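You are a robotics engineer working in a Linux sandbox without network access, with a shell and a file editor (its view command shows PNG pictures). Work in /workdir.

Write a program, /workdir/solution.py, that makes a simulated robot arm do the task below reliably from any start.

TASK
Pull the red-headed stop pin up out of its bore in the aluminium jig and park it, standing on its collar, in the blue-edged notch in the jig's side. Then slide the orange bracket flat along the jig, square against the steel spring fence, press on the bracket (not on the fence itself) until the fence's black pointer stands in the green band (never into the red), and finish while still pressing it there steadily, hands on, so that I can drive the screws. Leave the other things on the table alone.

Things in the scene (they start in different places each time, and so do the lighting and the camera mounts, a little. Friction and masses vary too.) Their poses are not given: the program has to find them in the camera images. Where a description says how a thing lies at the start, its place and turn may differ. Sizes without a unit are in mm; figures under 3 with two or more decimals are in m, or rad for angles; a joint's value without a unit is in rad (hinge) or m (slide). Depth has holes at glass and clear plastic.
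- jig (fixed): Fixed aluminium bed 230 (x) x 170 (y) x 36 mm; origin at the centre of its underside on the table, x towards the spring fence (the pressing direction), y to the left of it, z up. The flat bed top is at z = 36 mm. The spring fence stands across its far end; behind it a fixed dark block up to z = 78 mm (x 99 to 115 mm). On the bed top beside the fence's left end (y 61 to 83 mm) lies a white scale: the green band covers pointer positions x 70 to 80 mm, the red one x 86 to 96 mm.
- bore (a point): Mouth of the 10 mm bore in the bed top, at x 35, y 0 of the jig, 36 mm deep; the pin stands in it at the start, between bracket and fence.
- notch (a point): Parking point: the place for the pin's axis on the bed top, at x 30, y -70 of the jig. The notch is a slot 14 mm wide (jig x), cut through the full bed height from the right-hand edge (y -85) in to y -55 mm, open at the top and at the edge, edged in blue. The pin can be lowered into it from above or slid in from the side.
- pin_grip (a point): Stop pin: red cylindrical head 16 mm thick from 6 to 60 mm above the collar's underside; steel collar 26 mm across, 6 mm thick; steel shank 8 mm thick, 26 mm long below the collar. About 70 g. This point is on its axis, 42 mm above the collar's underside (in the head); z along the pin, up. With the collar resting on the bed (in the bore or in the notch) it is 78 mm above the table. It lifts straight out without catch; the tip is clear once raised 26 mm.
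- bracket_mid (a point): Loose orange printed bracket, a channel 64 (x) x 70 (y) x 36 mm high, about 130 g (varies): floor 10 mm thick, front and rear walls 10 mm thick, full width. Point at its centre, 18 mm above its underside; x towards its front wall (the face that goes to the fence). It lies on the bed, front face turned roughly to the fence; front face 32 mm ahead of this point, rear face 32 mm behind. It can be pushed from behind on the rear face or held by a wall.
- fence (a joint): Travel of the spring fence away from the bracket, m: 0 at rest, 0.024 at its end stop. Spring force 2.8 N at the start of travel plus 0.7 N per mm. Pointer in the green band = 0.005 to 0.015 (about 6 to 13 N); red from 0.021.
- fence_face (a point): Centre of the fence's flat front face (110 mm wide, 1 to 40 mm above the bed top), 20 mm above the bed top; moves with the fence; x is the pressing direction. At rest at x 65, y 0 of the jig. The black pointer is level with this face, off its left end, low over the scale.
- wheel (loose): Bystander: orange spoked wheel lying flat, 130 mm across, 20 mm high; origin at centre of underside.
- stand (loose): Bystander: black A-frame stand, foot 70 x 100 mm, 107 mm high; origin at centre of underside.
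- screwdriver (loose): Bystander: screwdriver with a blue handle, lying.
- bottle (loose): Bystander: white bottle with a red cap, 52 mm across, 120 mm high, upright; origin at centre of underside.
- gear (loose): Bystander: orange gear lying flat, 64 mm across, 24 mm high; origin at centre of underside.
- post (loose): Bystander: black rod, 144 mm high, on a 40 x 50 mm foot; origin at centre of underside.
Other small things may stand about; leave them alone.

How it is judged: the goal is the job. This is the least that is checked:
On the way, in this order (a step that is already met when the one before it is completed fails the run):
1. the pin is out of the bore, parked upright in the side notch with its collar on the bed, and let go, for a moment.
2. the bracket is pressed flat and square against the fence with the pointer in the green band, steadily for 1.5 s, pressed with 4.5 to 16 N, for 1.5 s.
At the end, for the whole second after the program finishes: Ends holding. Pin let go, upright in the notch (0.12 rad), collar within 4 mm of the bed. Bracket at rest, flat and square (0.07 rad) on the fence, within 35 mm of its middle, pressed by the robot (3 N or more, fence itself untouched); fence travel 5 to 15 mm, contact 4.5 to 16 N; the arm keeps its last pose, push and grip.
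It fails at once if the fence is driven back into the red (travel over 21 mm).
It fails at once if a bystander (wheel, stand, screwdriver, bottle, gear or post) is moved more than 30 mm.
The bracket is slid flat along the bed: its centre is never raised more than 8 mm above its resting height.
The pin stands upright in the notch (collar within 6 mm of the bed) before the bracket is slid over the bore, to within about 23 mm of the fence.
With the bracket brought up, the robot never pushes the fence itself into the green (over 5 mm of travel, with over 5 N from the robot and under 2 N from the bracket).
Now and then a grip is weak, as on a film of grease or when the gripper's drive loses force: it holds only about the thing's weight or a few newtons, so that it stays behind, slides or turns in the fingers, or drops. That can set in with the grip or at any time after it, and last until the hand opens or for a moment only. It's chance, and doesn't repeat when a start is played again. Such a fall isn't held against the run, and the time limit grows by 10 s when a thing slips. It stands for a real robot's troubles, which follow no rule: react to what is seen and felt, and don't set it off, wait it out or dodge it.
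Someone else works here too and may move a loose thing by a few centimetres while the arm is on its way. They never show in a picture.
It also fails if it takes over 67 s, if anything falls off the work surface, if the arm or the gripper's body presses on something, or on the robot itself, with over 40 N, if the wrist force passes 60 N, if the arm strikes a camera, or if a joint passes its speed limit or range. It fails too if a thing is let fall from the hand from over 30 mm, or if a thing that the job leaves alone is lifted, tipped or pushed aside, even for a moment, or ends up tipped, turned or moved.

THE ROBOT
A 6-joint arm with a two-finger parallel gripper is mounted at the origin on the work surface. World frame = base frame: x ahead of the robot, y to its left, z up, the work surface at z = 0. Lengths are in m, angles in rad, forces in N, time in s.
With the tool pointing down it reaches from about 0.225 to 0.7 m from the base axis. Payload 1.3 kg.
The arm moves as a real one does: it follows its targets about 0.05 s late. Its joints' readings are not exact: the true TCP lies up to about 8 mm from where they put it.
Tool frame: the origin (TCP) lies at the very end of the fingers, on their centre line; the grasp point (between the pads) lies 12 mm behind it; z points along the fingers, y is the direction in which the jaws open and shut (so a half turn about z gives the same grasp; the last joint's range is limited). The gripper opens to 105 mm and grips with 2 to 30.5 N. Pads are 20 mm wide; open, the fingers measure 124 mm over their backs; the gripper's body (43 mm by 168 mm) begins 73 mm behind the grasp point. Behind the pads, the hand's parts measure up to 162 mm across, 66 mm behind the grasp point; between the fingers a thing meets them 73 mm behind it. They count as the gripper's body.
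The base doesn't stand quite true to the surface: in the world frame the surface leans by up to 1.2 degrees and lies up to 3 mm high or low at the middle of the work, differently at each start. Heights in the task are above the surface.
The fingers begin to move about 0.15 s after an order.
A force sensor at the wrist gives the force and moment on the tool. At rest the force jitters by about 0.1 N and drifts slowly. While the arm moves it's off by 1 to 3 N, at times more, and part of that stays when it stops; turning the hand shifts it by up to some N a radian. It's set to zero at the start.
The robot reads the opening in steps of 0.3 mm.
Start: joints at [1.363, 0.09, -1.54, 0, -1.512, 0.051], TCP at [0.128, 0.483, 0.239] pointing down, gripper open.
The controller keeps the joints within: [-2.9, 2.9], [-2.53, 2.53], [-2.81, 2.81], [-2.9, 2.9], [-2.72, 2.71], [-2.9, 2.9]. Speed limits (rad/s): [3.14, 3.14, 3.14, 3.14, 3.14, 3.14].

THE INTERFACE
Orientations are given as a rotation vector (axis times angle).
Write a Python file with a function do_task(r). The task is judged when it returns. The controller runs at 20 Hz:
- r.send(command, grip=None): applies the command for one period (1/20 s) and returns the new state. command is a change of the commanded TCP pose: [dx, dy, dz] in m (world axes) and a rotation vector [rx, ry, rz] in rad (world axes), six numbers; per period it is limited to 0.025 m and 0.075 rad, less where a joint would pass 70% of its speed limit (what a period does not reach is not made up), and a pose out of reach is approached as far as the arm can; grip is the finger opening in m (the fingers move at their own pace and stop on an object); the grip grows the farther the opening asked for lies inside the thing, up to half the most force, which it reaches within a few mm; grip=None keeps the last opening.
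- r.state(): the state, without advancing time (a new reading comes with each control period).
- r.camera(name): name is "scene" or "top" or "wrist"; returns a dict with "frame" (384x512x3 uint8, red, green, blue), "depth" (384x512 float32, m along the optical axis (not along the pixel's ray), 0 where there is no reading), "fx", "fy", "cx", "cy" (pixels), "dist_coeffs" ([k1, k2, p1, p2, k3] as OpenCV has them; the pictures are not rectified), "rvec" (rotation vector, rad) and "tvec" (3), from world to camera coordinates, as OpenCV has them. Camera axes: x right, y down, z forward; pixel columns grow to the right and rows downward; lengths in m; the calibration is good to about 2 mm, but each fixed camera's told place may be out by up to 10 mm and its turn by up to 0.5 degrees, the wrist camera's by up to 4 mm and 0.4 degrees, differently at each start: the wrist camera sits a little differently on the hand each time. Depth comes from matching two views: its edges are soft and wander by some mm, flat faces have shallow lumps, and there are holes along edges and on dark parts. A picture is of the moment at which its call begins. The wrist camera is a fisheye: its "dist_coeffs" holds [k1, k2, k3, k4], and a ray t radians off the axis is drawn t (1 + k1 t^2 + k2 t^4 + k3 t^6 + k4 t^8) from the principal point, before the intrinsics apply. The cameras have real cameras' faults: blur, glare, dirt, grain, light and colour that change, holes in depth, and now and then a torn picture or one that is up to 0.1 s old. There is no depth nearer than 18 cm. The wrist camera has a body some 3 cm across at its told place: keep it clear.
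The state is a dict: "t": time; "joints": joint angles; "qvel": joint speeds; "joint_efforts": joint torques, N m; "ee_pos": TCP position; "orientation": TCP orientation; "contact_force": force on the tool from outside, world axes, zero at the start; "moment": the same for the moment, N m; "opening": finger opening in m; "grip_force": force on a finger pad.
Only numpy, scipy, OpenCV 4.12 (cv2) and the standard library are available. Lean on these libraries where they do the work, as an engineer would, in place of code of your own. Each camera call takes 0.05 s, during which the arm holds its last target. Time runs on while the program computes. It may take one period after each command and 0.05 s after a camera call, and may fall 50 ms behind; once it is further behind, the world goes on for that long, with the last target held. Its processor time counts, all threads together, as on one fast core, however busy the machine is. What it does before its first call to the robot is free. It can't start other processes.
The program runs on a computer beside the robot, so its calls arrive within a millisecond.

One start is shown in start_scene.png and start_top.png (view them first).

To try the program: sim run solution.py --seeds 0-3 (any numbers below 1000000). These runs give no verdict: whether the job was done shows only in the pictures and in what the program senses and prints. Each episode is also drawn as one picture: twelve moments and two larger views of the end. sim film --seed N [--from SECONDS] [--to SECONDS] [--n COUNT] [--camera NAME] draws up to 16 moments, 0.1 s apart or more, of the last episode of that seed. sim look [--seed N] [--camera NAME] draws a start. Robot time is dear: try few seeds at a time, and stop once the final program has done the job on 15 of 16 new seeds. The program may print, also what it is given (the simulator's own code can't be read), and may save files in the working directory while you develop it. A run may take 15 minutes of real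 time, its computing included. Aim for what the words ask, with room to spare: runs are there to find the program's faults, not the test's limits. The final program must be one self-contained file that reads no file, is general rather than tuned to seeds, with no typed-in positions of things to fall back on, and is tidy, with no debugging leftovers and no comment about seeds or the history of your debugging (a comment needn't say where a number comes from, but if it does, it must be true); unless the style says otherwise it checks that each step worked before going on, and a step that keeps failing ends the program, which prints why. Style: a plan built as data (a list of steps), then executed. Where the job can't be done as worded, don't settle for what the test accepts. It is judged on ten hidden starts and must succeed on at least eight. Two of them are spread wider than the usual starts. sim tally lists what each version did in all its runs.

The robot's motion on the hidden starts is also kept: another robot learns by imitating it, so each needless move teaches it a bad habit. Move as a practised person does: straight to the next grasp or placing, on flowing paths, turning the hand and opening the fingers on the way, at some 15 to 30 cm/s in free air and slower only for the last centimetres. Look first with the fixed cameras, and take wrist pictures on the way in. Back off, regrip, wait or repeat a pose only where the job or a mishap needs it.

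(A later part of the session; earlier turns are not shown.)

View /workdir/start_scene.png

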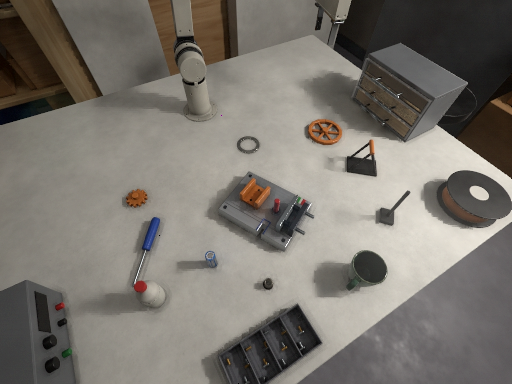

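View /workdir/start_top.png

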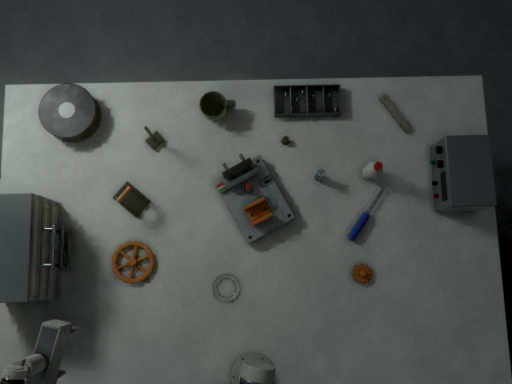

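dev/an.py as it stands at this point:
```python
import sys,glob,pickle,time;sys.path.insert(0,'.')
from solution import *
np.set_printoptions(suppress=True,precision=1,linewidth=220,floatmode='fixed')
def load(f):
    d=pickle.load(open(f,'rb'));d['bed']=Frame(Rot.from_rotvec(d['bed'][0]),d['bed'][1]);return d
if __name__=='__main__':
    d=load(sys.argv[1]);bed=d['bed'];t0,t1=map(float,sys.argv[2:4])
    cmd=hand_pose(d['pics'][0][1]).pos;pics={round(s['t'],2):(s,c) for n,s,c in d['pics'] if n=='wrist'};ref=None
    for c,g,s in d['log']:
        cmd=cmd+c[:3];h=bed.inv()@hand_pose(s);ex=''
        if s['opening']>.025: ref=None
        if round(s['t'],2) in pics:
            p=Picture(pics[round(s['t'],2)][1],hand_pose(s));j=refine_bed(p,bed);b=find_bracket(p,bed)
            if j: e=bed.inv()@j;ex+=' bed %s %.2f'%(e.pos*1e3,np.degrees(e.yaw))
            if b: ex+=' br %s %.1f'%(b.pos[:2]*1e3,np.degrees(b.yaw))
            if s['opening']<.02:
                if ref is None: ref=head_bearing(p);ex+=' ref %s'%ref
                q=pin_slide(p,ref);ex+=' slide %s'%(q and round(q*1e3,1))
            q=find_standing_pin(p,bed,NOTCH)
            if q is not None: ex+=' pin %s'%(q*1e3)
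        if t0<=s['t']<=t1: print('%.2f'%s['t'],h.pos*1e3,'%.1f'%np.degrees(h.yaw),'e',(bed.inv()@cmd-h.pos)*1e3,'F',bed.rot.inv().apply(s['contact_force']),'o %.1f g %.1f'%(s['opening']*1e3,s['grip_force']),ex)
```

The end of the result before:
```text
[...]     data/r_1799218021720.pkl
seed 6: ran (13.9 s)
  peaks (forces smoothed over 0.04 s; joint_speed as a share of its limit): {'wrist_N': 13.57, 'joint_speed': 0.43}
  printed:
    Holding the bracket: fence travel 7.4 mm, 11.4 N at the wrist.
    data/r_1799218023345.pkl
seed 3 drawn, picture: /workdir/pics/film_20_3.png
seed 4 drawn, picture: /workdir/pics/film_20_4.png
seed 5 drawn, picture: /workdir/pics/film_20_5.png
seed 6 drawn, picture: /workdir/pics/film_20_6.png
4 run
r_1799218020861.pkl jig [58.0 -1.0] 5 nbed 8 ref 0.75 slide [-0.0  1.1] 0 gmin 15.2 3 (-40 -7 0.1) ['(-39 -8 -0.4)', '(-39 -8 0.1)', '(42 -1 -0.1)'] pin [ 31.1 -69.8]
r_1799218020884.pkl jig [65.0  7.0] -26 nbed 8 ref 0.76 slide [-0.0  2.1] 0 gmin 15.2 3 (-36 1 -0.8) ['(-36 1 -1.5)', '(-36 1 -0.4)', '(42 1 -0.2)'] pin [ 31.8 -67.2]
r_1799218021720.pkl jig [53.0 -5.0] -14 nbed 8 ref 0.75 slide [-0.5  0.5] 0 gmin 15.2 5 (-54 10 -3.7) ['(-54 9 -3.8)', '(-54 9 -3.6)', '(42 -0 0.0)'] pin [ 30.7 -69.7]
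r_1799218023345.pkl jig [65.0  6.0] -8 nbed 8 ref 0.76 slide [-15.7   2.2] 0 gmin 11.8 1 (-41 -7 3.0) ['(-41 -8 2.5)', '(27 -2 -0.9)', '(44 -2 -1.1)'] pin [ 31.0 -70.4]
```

View /workdir/pics/ends.png

```bash
cd /workdir; python dev/an.py data/r_1799218023345.pkl 3.3 12.3 | cut -c1-170; python dev/an.py data/r_1799218023345.pkl 13.5 14
```

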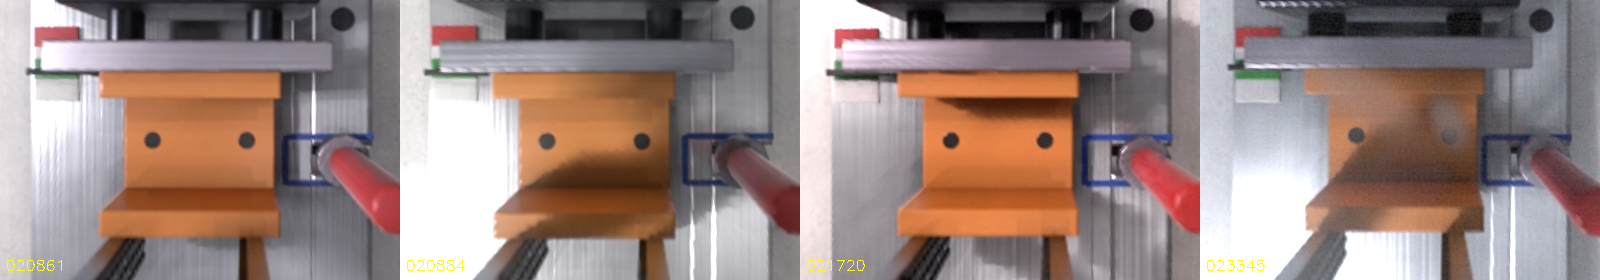

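```text
3.30 [35.6  0.5 89.9] -0.2 e [-0.6 -0.4 -8.5] F [ 2.2 -3.9  0.5] o 42.0 g 0.0  bed [0.1 0.0 0.0] 0.00
3.40 [35.7  0.5 83.1] -0.2 e [-0.6 -0.4 -9.2] F [ 1.8 -3.3  1.5] o 42.0 g 0.0 
3.45 [36.7  0.7 77.8] -0.2 e [ -1.6  -0.6 -12.4] F [ 2.3 -3.2  2.1] o 42.0 g 0.0  bed [ 0.0 -0.1 -0.1] -0.03
3.55 [35.1  0.3 64.8] -0.2 e [-0.1 -0.2 -7.7] F [ 2.1 -4.4  0.1] o 42.0 g 0.0 
3.60 [35.7  0.3 59.2] -0.1 e [-0.6 -0.3 -7.6] F [ 2.3 -3.7  0.4] o 42.0 g 0.0 
3.65 [35.3  0.3 52.8] -0.1 e [-0.3 -0.2 -6.8] F [ 1.6 -3.9 -0.3] o 42.0 g 0.0 
3.70 [35.1  0.2 46.8] -0.1 e [-0.1 -0.2 -6.3] F [ 1.5 -3.4 -0.2] o 42.0 g 0.0 
3.75 [35.1  0.2 41.1] -0.1 e [-0.1 -0.2 -6.1] F [ 1.9 -4.2 -0.1] o 42.0 g 0.0 
3.80 [35.1  0.2 35.6] -0.1 e [-0.1 -0.1 -5.9] F [ 2.0 -3.2  0.2] o 42.0 g 0.0 
3.85 [35.1  0.1 30.3] -0.1 e [-0.1 -0.1 -5.1] F [ 1.7 -3.2 -0.8] o 42.0 g 0.0 
3.90 [34.9  0.0 25.6] -0.1 e [ 0.1 -0.0 -3.5] F [ 2.1 -3.1 -0.4] o 42.0 g 0.0 
3.95 [34.6 -0.1 22.3] -0.1 e [ 0.4  0.1 -1.7] F [ 2.5 -3.1 -1.0] o 42.0 g 0.0 
4.00 [34.6 -0.1 20.7] -0.1 e [ 0.4  0.1 -0.6] F [ 1.9 -3.4 -0.4] o 42.0 g 0.0 
4.05 [34.8 -0.0 20.5] -0.1 e [ 0.2  0.0 -0.4] F [ 2.1 -3.4 -0.0] o 42.0 g 0.0 
4.10 [34.9 -0.0 20.5] -0.1 e [ 0.1  0.0 -0.5] F [ 2.2 -3.5 -0.0] o 42.0 g 0.0 
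4.15 [34.9 -0.0 20.5] -0.1 e [ 0.1  0.0 -0.5] F [ 2.4 -3.5  0.1] o 42.0 g 0.0 
4.20 [34.9 -0.0 20.4] -0.1 e [ 0.1  0.0 -0.4] F [ 2.3 -3.4 -0.0] o 42.0 g 0.0 
4.25 [34.9 -0.0 20.5] -0.1 e [ 0.1  0.0 -0.5] F [ 2.3 -3.4  0.1] o 36.9 g 0.0 
4.30 [34.9 -0.0 20.5] -0.1 e [ 0.1  0.0 -0.5] F [ 2.2 -3.5  0.2] o 27.9 g 0.0 
4.35 [34.9  0.1 20.5] -0.0 e [ 0.1 -0.1 -0.5] F [ 2.1 -3.5  0.2] o 17.2 g 0.4 
4.40 [34.8  0.3 20.5] -0.0 e [ 0.2 -0.3 -0.5] F [ 2.2 -3.2 -0.2] o 15.5 g 15.2 
4.45 [34.8  0.4 20.4] -0.0 e [ 0.2 -0.4 -0.4] F [ 2.3 -3.5 -0.3] o 15.5 g 15.2  ref 0.7570196240845464 slide 0.0
4.55 [34.8  0.5 20.4] -0.0 e [ 0.2 -0.5 -0.2] F [ 2.2 -3.8 -0.1] o 15.5 g 15.2 
4.60 [34.8  0.6 20.4] -0.0 e [ 0.2 -0.6  0.9] F [ 2.2 -4.0 -0.1] o 15.5 g 12.3 
4.65 [34.1  0.4 20.4] -0.0 e [ 0.9 -0.4  4.8] F [ 2.2 -3.7 -0.4] o 15.5 g 11.9  slide 0.0
4.75 [32.8  0.2 21.9] -0.0 e [ 2.2 -0.2  8.6] F [ 2.1 -3.8 -1.6] o 15.5 g 11.8 
4.80 [32.4  0.1 25.6] -0.0 e [ 2.6 -0.1 10.1] F [ 2.4 -3.4 -1.4] o 15.5 g 11.8  slide -0.0
4.90 [34.3  0.7 35.6] 0.0 e [ 0.7 -0.7  5.3] F [ 2.1 -3.0 -1.4] o 15.5 g 11.8 
4.95 [34.0  0.7 40.1] 0.0 e [ 1.0 -0.7  6.1] F [ 1.8 -3.4 -1.0] o 15.5 g 11.8  bed [ 0.2 -0.2 -0.3] -0.09 slide 0.5
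5.05 [35.1  1.1 48.6] 0.0 e [-0.2 -2.1  2.4] F [ 2.3 -3.5 -0.7] o 15.5 g 11.8 
5.10 [34.6  0.7 51.6] 0.2 e [ 0.1 -5.3  1.9] F [ 2.7 -3.1 -0.9] o 15.5 g 11.8  bed [ 0.1 -0.2 -0.2] -0.08 slide 1.6
5.20 [35.1 -2.8 56.3] 0.2 e [-0.9 -9.1 -2.3] F [ 1.9 -2.2 -1.2] o 15.5 g 11.8 
5.25 [35.1 -8.7 57.5] 0.4 e [ -1.7 -14.2  -3.5] F [ 1.8 -1.7 -0.9] o 15.5 g 11.8  bed [ 0.4 -0.4 -0.1] -0.11 slide 1.6
5.35 [ 34.2 -24.2  57.4] 0.1 e [ -1.8 -12.0  -3.4] F [ 2.9 -1.2 -1.0] o 15.5 g 11.8 
5.40 [ 33.3 -34.4  56.8] 0.2 e [ -1.8 -14.7  -2.8] F [ 3.1 -3.0 -0.9] o 15.5 g 11.8  bed [ 0.4 -1.4  0.0] 0.02 slide 0.5
5.50 [ 31.8 -52.0  56.3] -0.1 e [-1.1 -7.5 -2.4] F [ 2.7 -2.4  0.3] o 15.5 g 11.8 
5.55 [ 31.5 -59.1  56.1] 0.0 e [-1.2 -7.0 -3.3] F [ 2.5 -4.1  1.0] o 15.5 g 11.8  slide -15.7
5.65 [ 30.9 -67.8  54.3] -0.1 e [-0.8 -1.5 -5.2] F [ 2.4 -3.1  0.2] o 15.5 g 11.8 
5.70 [ 31.2 -69.1  51.8] -0.1 e [-1.2 -0.8 -8.0] F [ 1.8 -3.3 -0.1] o 15.5 g 11.8  slide 1.1
5.80 [ 30.7 -69.8  47.3] -0.0 e [-0.7 -0.2 -8.8] F [ 1.2 -3.8  0.2] o 15.5 g 11.8 
5.85 [ 31.6 -69.7  44.4] -0.0 e [ -1.6  -0.3 -11.2] F [ 2.1 -3.8  0.1] o 15.5 g 11.8  slide 1.1
5.95 [ 30.6 -69.9  36.0] -0.0 e [-0.6 -0.1 -8.0] F [ 2.0 -2.9 -0.1] o 15.5 g 11.8 
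6.00 [ 31.0 -69.9  31.9] -0.0 e [-1.0 -0.1 -8.3] F [ 2.0 -3.2 -0.6] o 15.5 g 11.8  slide 1.6 pin [ 25.8 -69.3]
6.10 [ 29.8 -70.1  24.4] -0.1 e [ 0.2  0.1 -3.4] F [ 1.5 -3.8 -0.1] o 15.5 g 11.8 
6.15 [ 30.1 -70.1  22.5] -0.1 e [-0.1  0.1 -3.1] F [ 2.2 -3.2 -0.5] o 15.5 g 11.8  slide 2.2 pin [ 30.3 -70.4]
6.25 [ 30.3 -70.1  21.2] -0.1 e [-0.3  0.1 -2.2] F [ 1.9 -3.4  1.4] o 15.5 g 11.8  slide 2.2 pin [ 30.9 -70.7]
6.35 [ 30.5 -70.1  21.2] -0.1 e [-0.5  0.1 -2.2] F [ 2.0 -3.4  1.0] o 15.5 g 11.8 
6.40 [ 30.5 -70.0  21.2] -0.1 e [-0.5  0.0 -2.2] F [ 1.8 -3.7  0.9] o 15.5 g 11.8 
6.45 [ 30.5 -69.9  21.2] -0.0 e [-0.5 -0.1 -2.2] F [ 2.1 -3.9  0.9] o 15.5 g 11.8 
6.50 [ 30.5 -69.8  21.0] -0.0 e [-0.5 -0.2 -2.0] F [ 2.0 -3.5 -0.1] o 20.6 g 0.0 
6.55 [ 30.4 -69.6  20.7] -0.0 e [-0.4 -0.4 -1.3] F [ 1.8 -3.8 -0.0] o 29.6 g 0.0 
6.60 [ 30.3 -69.5  20.6] -0.0 e [-0.3 -0.5 -0.2] F [ 2.1 -3.5 -0.1] o 37.5 g 0.0 
6.65 [ 29.9 -69.5  20.6] -0.0 e [ 0.1 -0.5  2.4] F [ 1.8 -3.6 -0.4] o 40.3 g 0.0 
6.70 [ 28.4 -69.7  20.7] -0.0 e [ 1.6 -0.3  6.7] F [ 2.2 -3.4 -0.6] o 41.5 g 0.0 
6.75 [ 26.9 -69.9  22.1] -0.0 e [ 3.1 -0.1 11.4] F [ 1.9 -3.0 -1.4] o 41.7 g 0.0 
6.80 [ 26.4 -69.9  27.1] 0.0 e [ 3.6 -0.1 14.0] F [ 2.3 -3.2 -0.5] o 42.0 g 0.0 
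6.85 [ 26.9 -69.7  35.7] 0.0 e [ 3.1 -0.3 14.2] F [ 1.9 -3.2 -0.1] o 42.0 g 0.0 
6.90 [ 27.9 -69.4  46.1] 0.0 e [ 2.0 -0.5 12.7] F [ 2.3 -4.6  0.1] o 42.0 g 0.0 
6.95 [ 28.6 -69.2  56.3] 0.0 e [ 0.6 -0.4 10.5] F [ 2.3 -3.1  1.4] o 42.0 g 0.0 
7.00 [ 28.6 -68.9  65.3] 0.1 e [-0.9  0.1  8.1] F [ 1.7 -4.0  0.8] o 42.0 g 0.0 
7.05 [ 27.5 -68.2  72.7] 0.1 e [-2.5  0.7  5.7] F [ 1.6 -3.3  0.8] o 42.0 g 0.0 
7.10 [ 25.6 -66.6  79.7] 0.2 e [-7.0  2.2  3.8] F [ 2.8 -3.6  1.1] o 42.0 g 0.0  bed [ 0.8 -0.7  0.3] 0.05 pin [ 31.2 -71.0]
7.20 [ 18.6 -62.4  87.8] 0.4 e [-9.7  2.7 -2.1] F [ 4.1 -4.5  0.5] o 42.0 g 0.0 
7.25 [ 10.3 -58.8  88.0] 0.6 e [-14.7   5.6  -2.0] F [ 3.5 -4.2 -0.4] o 42.0 g 0.0  bed [ 0.7 -0.4  0.3] 0.03 pin [ 30.4 -70.4]
7.35 [ -7.1 -50.3  88.2] 1.1 e [-14.1   5.4  -2.2] F [ 4.9 -4.7  1.3] o 42.0 g 0.0 
7.40 [-20.1 -44.1  87.5] 1.3 e [-19.9   8.3  -1.5] F [ 4.3 -3.2  1.2] o 42.0 g 0.0  bed [0.6 0.3 0.3] -0.10 pin [ 32.4 -73.1]
7.50 [-44.0 -32.3  88.0] 2.1 e [-12.8   4.8  -2.0] F [ 4.9 -4.9 -0.2] o 42.0 g 0.0 
7.55 [-55.8 -26.3  87.8] 2.4 e [-14.4   5.3  -3.1] F [ 2.1 -4.2 -0.2] o 42.0 g 0.0  br [-40.8  -7.8] 2.5 pin [ 29.6 -70.0]
7.65 [-72.5 -18.0  86.8] 2.9 e [-7.3  1.7 -6.0] F [ 3.8 -3.6  0.8] o 42.0 g 0.0 
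7.70 [-78.1 -14.5  83.9] 3.0 e [-8.3  1.5 -9.8] F [ 2.7 -2.7  2.0] o 42.0 g 0.0  bed [0.6 0.3 0.2] 0.25 pin [ 29.0 -69.6]
7.80 [-87.0 -10.7  74.9] 3.2 e [ -3.5  -0.2 -10.2] F [ 2.5 -3.7  1.6] o 42.0 g 0.0 
7.85 [-88.4  -9.2  68.3] 3.2 e [ -3.8  -0.9 -13.4] F [ 2.4 -3.0  1.2] o 42.0 g 0.0  pin [ 28.9 -69.5]
7.95 [-91.6  -8.7  57.7] 3.2 e [ -0.8  -1.3 -11.4] F [ 1.9 -3.7  1.4] o 42.0 g 0.0 
8.00 [-90.1  -8.4  52.4] 3.2 e [ -2.3  -1.7 -14.3] F [ 2.9 -3.6  0.7] o 42.0 g 0.0  pin [ 28.8 -69.4]
8.10 [-91.3  -8.9  40.3] 3.2 e [ -1.1  -1.1 -10.6] F [ 1.5 -4.2  1.0] o 42.0 g 0.0 
8.15 [-90.4  -8.7  34.2] 3.1 e [ -2.0  -1.3 -12.3] F [ 1.9 -3.3  1.4] o 42.0 g 0.0  pin [ 28.4 -68.9]
8.25 [-92.4  -9.4  22.3] 3.1 e [-0.1 -0.6 -5.9] F [ 2.5 -3.1 -0.9] o 42.0 g 0.0 
8.30 [-92.0  -9.4  18.6] 3.1 e [-0.4 -0.6 -4.3] F [ 2.0 -3.5 -0.9] o 42.0 g 0.0  pin [ 28.3 -68.9]
8.40 [-92.6  -9.5  15.1] 3.1 e [ 0.2 -0.5 -1.1] F [ 2.0 -3.2 -0.0] o 42.0 g 0.0 
8.45 [-92.4  -9.4  15.2] 3.1 e [ 0.2 -0.6 -1.2] F [ 2.2 -3.1  0.4] o 42.0 g 0.0 
8.50 [-92.4  -9.4  15.0] 3.1 e [ 1.3 -0.5 -1.0] F [ 2.2 -3.1  0.6] o 42.0 g 0.0 
8.55 [-92.0  -9.3  14.0] 3.1 e [ 4.8 -0.4 -0.0] F [ 1.3 -3.5  0.3] o 42.0 g 0.0  pin [ 28.5 -69.3]
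8.65 [-87.7  -8.0  13.6] 3.2 e [ 6.3 -1.2  0.4] F [ 1.1 -3.2  0.3] o 42.0 g 0.0 
8.70 [-83.0  -7.1  14.0] 3.1 e [ 8.6 -0.9 -0.0] F [ 1.5 -3.6  1.1] o 42.0 g 0.0  pin [ 29.3 -68.9]
8.80 [-73.7  -5.6  14.3] 2.7 e [ 7.1 -0.9 -0.3] F [ 0.7 -3.8 -0.4] o 42.0 g 0.0 
8.85 [-68.1  -4.4  14.3] 2.3 e [ 9.3 -0.4 -0.3] F [ 0.9 -4.3  0.3] o 42.0 g 0.2  pin [ 30.0 -68.7]
8.95 [-57.7  -2.4  14.3] 1.6 e [ 6.8 -0.8 -0.3] F [ 0.2 -3.1  0.1] o 42.0 g 0.0 
9.00 [-52.2  -1.3  14.3] 1.2 e [ 9.1 -0.3 -0.3] F [ 1.4 -2.9  0.5] o 42.0 g 0.2  pin [ 30.8 -70.0]
9.10 [-42.0   0.5  14.3] 0.6 e [ 6.2 -1.1 -0.3] F [ 0.9 -3.8 -0.2] o 42.0 g 0.0 
9.15 [-37.1   1.2  14.4] 0.4 e [ 7.5 -1.3 -0.4] F [ 0.9 -3.2  0.3] o 42.0 g 0.1  pin [ 30.7 -70.2]
9.25 [-28.9   1.7  14.4] 0.1 e [ 4.8 -1.7 -0.4] F [ 0.7 -3.9  0.4] o 42.0 g 0.3 
9.30 [-25.2   1.6  14.4] 0.0 e [ 6.3 -1.6 -0.4] F [ 2.1 -3.6 -0.1] o 42.0 g 0.1  br [16.3 -2.0] -1.0 pin [ 30.5 -70.0]
9.40 [-18.4   1.4  14.5] 0.0 e [ 4.6 -1.4 -0.5] F [ 1.3 -3.8 -0.3] o 42.0 g 0.2 
9.45 [-15.0   1.3  14.6] 0.0 e [ 5.0 -1.3 -0.6] F [ 1.6 -3.5 -0.4] o 42.0 g 0.1  br [26.5 -2.3] -0.9 pin [ 31.1 -69.7]
9.55 [-9.7  1.1 14.7] -0.0 e [ 1.7 -1.1 -0.7] F [ 1.5 -3.3  0.5] o 42.0 g 0.2 
9.60 [-8.6  1.0 14.7] -0.0 e [ 2.1 -1.0 -0.7] F [ 0.2 -2.5  0.8] o 42.0 g 1.7  pin [ 31.3 -70.0]
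9.70 [-7.6  1.1 14.7] -0.0 e [ 2.7 -1.1 -0.7] F [-2.7 -3.1  1.9] o 42.0 g 2.4 
9.75 [-6.7  1.0 14.7] -0.0 e [ 3.3 -1.0 -0.7] F [-3.8 -3.4  2.1] o 42.0 g 2.9  pin [ 31.6 -68.5]
9.85 [-4.9  1.1 14.7] -0.0 e [ 3.3 -1.1 -0.7] F [-5.2 -2.8  2.8] o 42.0 g 3.4 
9.90 [-4.0  1.1 14.7] -0.0 e [ 4.1 -1.1 -0.7] F [-6.2 -2.4  3.4] o 42.0 g 3.9  pin [ 31.4 -69.8]
10.00 [-2.1  1.1 14.6] -0.0 e [ 4.0 -1.1 -0.6] F [-7.3 -2.6  3.9] o 42.0 g 4.5 
10.05 [-1.2  1.1 14.6] -0.0 e [ 4.2 -1.1 -0.6] F [-7.8 -2.5  4.9] o 42.0 g 5.0  br [40.4 -2.5] -1.1 pin [ 31.2 -70.1]
10.15 [ 0.2  1.1 14.6] -0.0 e [ 3.1 -1.1 -0.6] F [-8.4 -2.9  5.5] o 42.0 g 5.2 
10.20 [ 0.2  1.1 14.6] -0.0 e [ 3.1 -1.1 -0.6] F [-8.5 -3.1  5.5] o 42.0 g 5.2  pin [ 31.0 -70.0]
10.30 [ 0.2  1.1 14.6] -0.0 e [ 3.1 -1.1 -0.6] F [-8.4 -3.1  5.5] o 42.0 g 5.2 
10.35 [ 0.2  1.1 14.6] -0.0 e [ 3.3 -1.1 -0.6] F [-8.6 -3.0  5.2] o 42.0 g 5.2 
10.40 [ 0.3  1.1 14.6] -0.0 e [ 3.9 -1.1 -0.6] F [-9.1 -3.1  5.5] o 42.0 g 5.4 
10.45 [ 0.8  1.1 14.6] -0.0 e [ 4.5 -1.1 -0.6] F [-9.5 -2.9  5.5] o 42.0 g 5.6 
10.50 [ 1.6  1.1 14.6] -0.0 e [ 4.4 -1.1 -0.6] F [-9.8 -2.8  6.1] o 42.0 g 6.0 
10.55 [ 2.3  1.1 14.6] -0.0 e [ 3.9 -1.1 -0.6] F [-10.0  -3.0   6.3] o 42.0 g 6.2 
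10.60 [ 2.6  1.1 14.6] -0.0 e [ 3.6 -1.1 -0.6] F [-10.2  -3.3   6.5] o 42.0 g 6.2  pin [ 30.9 -70.4]
10.70 [ 2.6  1.1 14.6] -0.0 e [ 3.6 -1.1 -0.6] F [-10.3  -3.1   6.4] o 42.0 g 6.1 
10.75 [ 2.6  1.1 14.6] -0.0 e [ 3.6 -1.1 -0.6] F [-10.3  -3.4   6.3] o 42.0 g 6.1 
10.80 [ 2.6  1.1 14.6] -0.0 e [ 3.6 -1.1 -0.6] F [-10.4  -3.2   6.4] o 42.0 g 6.1 
10.85 [ 2.6  1.1 14.6] -0.0 e [ 3.6 -1.1 -0.6] F [-10.3  -3.2   6.4] o 42.0 g 6.1 
10.90 [ 2.6  1.1 14.6] -0.0 e [ 3.6 -1.1 -0.6] F [-10.2  -3.3   6.4] o 42.0 g 6.1 
10.95 [ 2.6  1.1 14.6] -0.0 e [ 3.6 -1.1 -0.6] F [-10.3  -3.2   6.3] o 42.0 g 6.1 
11.00 [ 2.6  1.1 14.6] -0.0 e [ 3.6 -1.1 -0.6] F [-10.3  -3.3   6.5] o 42.0 g 6.1 
11.05 [ 2.6  1.1 14.6] -0.0 e [ 3.6 -1.1 -0.6] F [-10.4  -3.3   6.5] o 42.0 g 6.1 
11.10 [ 2.6  1.1 14.6] -0.0 e [ 3.6 -1.1 -0.6] F [-10.2  -3.1   6.3] o 42.0 g 6.1 
11.15 [ 2.6  1.1 14.6] -0.0 e [ 3.6 -1.1 -0.6] F [-10.3  -3.3   6.2] o 42.0 g 6.1 
11.20 [ 2.6  1.1 14.6] -0.0 e [ 3.6 -1.1 -0.6] F [-10.2  -3.3   6.4] o 42.0 g 6.1 
11.25 [ 2.6  1.1 14.6] -0.0 e [ 3.6 -1.1 -0.6] F [-10.4  -3.2   6.3] o 42.0 g 6.1 
11.30 [ 2.6  1.1 14.6] -0.0 e [ 3.6 -1.1 -0.6] F [-10.4  -3.3   6.3] o 42.0 g 6.1 
11.35 [ 2.6  1.1 14.6] -0.0 e [ 3.6 -1.1 -0.6] F [-10.3  -3.2   6.3] o 42.0 g 6.1 
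11.40 [ 2.6  1.1 14.6] -0.0 e [ 3.6 -1.1 -0.6] F [-10.3  -3.3   6.3] o 42.0 g 6.1 
11.45 [ 2.6  1.1 14.6] -0.0 e [ 3.6 -1.1 -0.6] F [-10.3  -3.4   6.2] o 42.0 g 6.1 
11.50 [ 2.6  1.1 14.6] -0.0 e [ 3.6 -1.1 -0.6] F [-10.4  -3.3   6.1] o 42.0 g 6.1 
11.55 [ 2.6  1.1 14.6] -0.0 e [ 3.6 -1.1 -0.6] F [-10.3  -3.2   6.4] o 42.0 g 6.1 
11.60 [ 2.6  1.1 14.6] -0.0 e [ 3.6 -1.1 -0.6] F [-10.4  -3.2   6.2] o 42.0 g 6.1 
11.65 [ 2.6  1.1 14.6] -0.0 e [ 3.6 -1.1 -0.6] F [-10.4  -3.3   6.3] o 42.0 g 6.1 
11.70 [ 2.6  1.1 14.6] -0.0 e [ 3.6 -1.1 -0.6] F [-10.3  -3.1   6.4] o 42.0 g 6.1 
11.75 [ 2.6  1.1 14.6] -0.0 e [ 3.6 -1.1 -0.6] F [-10.3  -3.2   6.5] o 42.0 g 6.1 
11.80 [ 2.6  1.1 14.6] -0.0 e [ 3.6 -1.1 -0.6] F [-10.1  -3.2   6.4] o 42.0 g 6.1 
11.85 [ 2.6  1.1 14.6] -0.0 e [ 3.6 -1.1 -0.6] F [-10.2  -3.1   6.5] o 42.0 g 6.1 
11.90 [ 2.6  1.1 14.6] -0.0 e [ 3.6 -1.1 -0.6] F [-10.4  -3.2   6.3] o 42.0 g 6.1 
11.95 [ 2.6  1.1 14.6] -0.0 e [ 3.6 -1.1 -0.6] F [-10.1  -3.3   6.3] o 42.0 g 6.1 
12.00 [ 2.6  1.1 14.6] -0.0 e [ 3.6 -1.1 -0.6] F [-10.4  -3.3   6.3] o 42.0 g 6.1 
12.05 [ 2.6  1.1 14.6] -0.0 e [ 3.6 -1.1 -0.6] F [-10.3  -3.1   6.4] o 42.0 g 6.1 
12.10 [ 2.6  1.1 14.6] -0.0 e [ 3.6 -1.1 -0.6] F [-10.4  -3.1   6.2] o 42.0 g 6.1 
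12.15 [ 2.6  1.1 14.6] -0.0 e [ 3.6 -1.1 -0.6] F [-10.1  -3.3   6.4] o 42.0 g 6.1 
12.20 [ 2.6  1.1 14.6] -0.0 e [ 3.6 -1.1 -0.6] F [-10.3  -3.2   6.3] o 42.0 g 6.1 
12.25 [ 2.6  1.1 14.6] -0.0 e [ 3.6 -1.1 -0.6] F [-10.3  -3.3   6.3] o 42.0 g 6.1 
12.30 [ 2.6  1.1 14.6] -0.0 e [ 3.6 -1.1 -0.6] F [-10.3  -3.1   6.4] o 42.0 g 6.1
```

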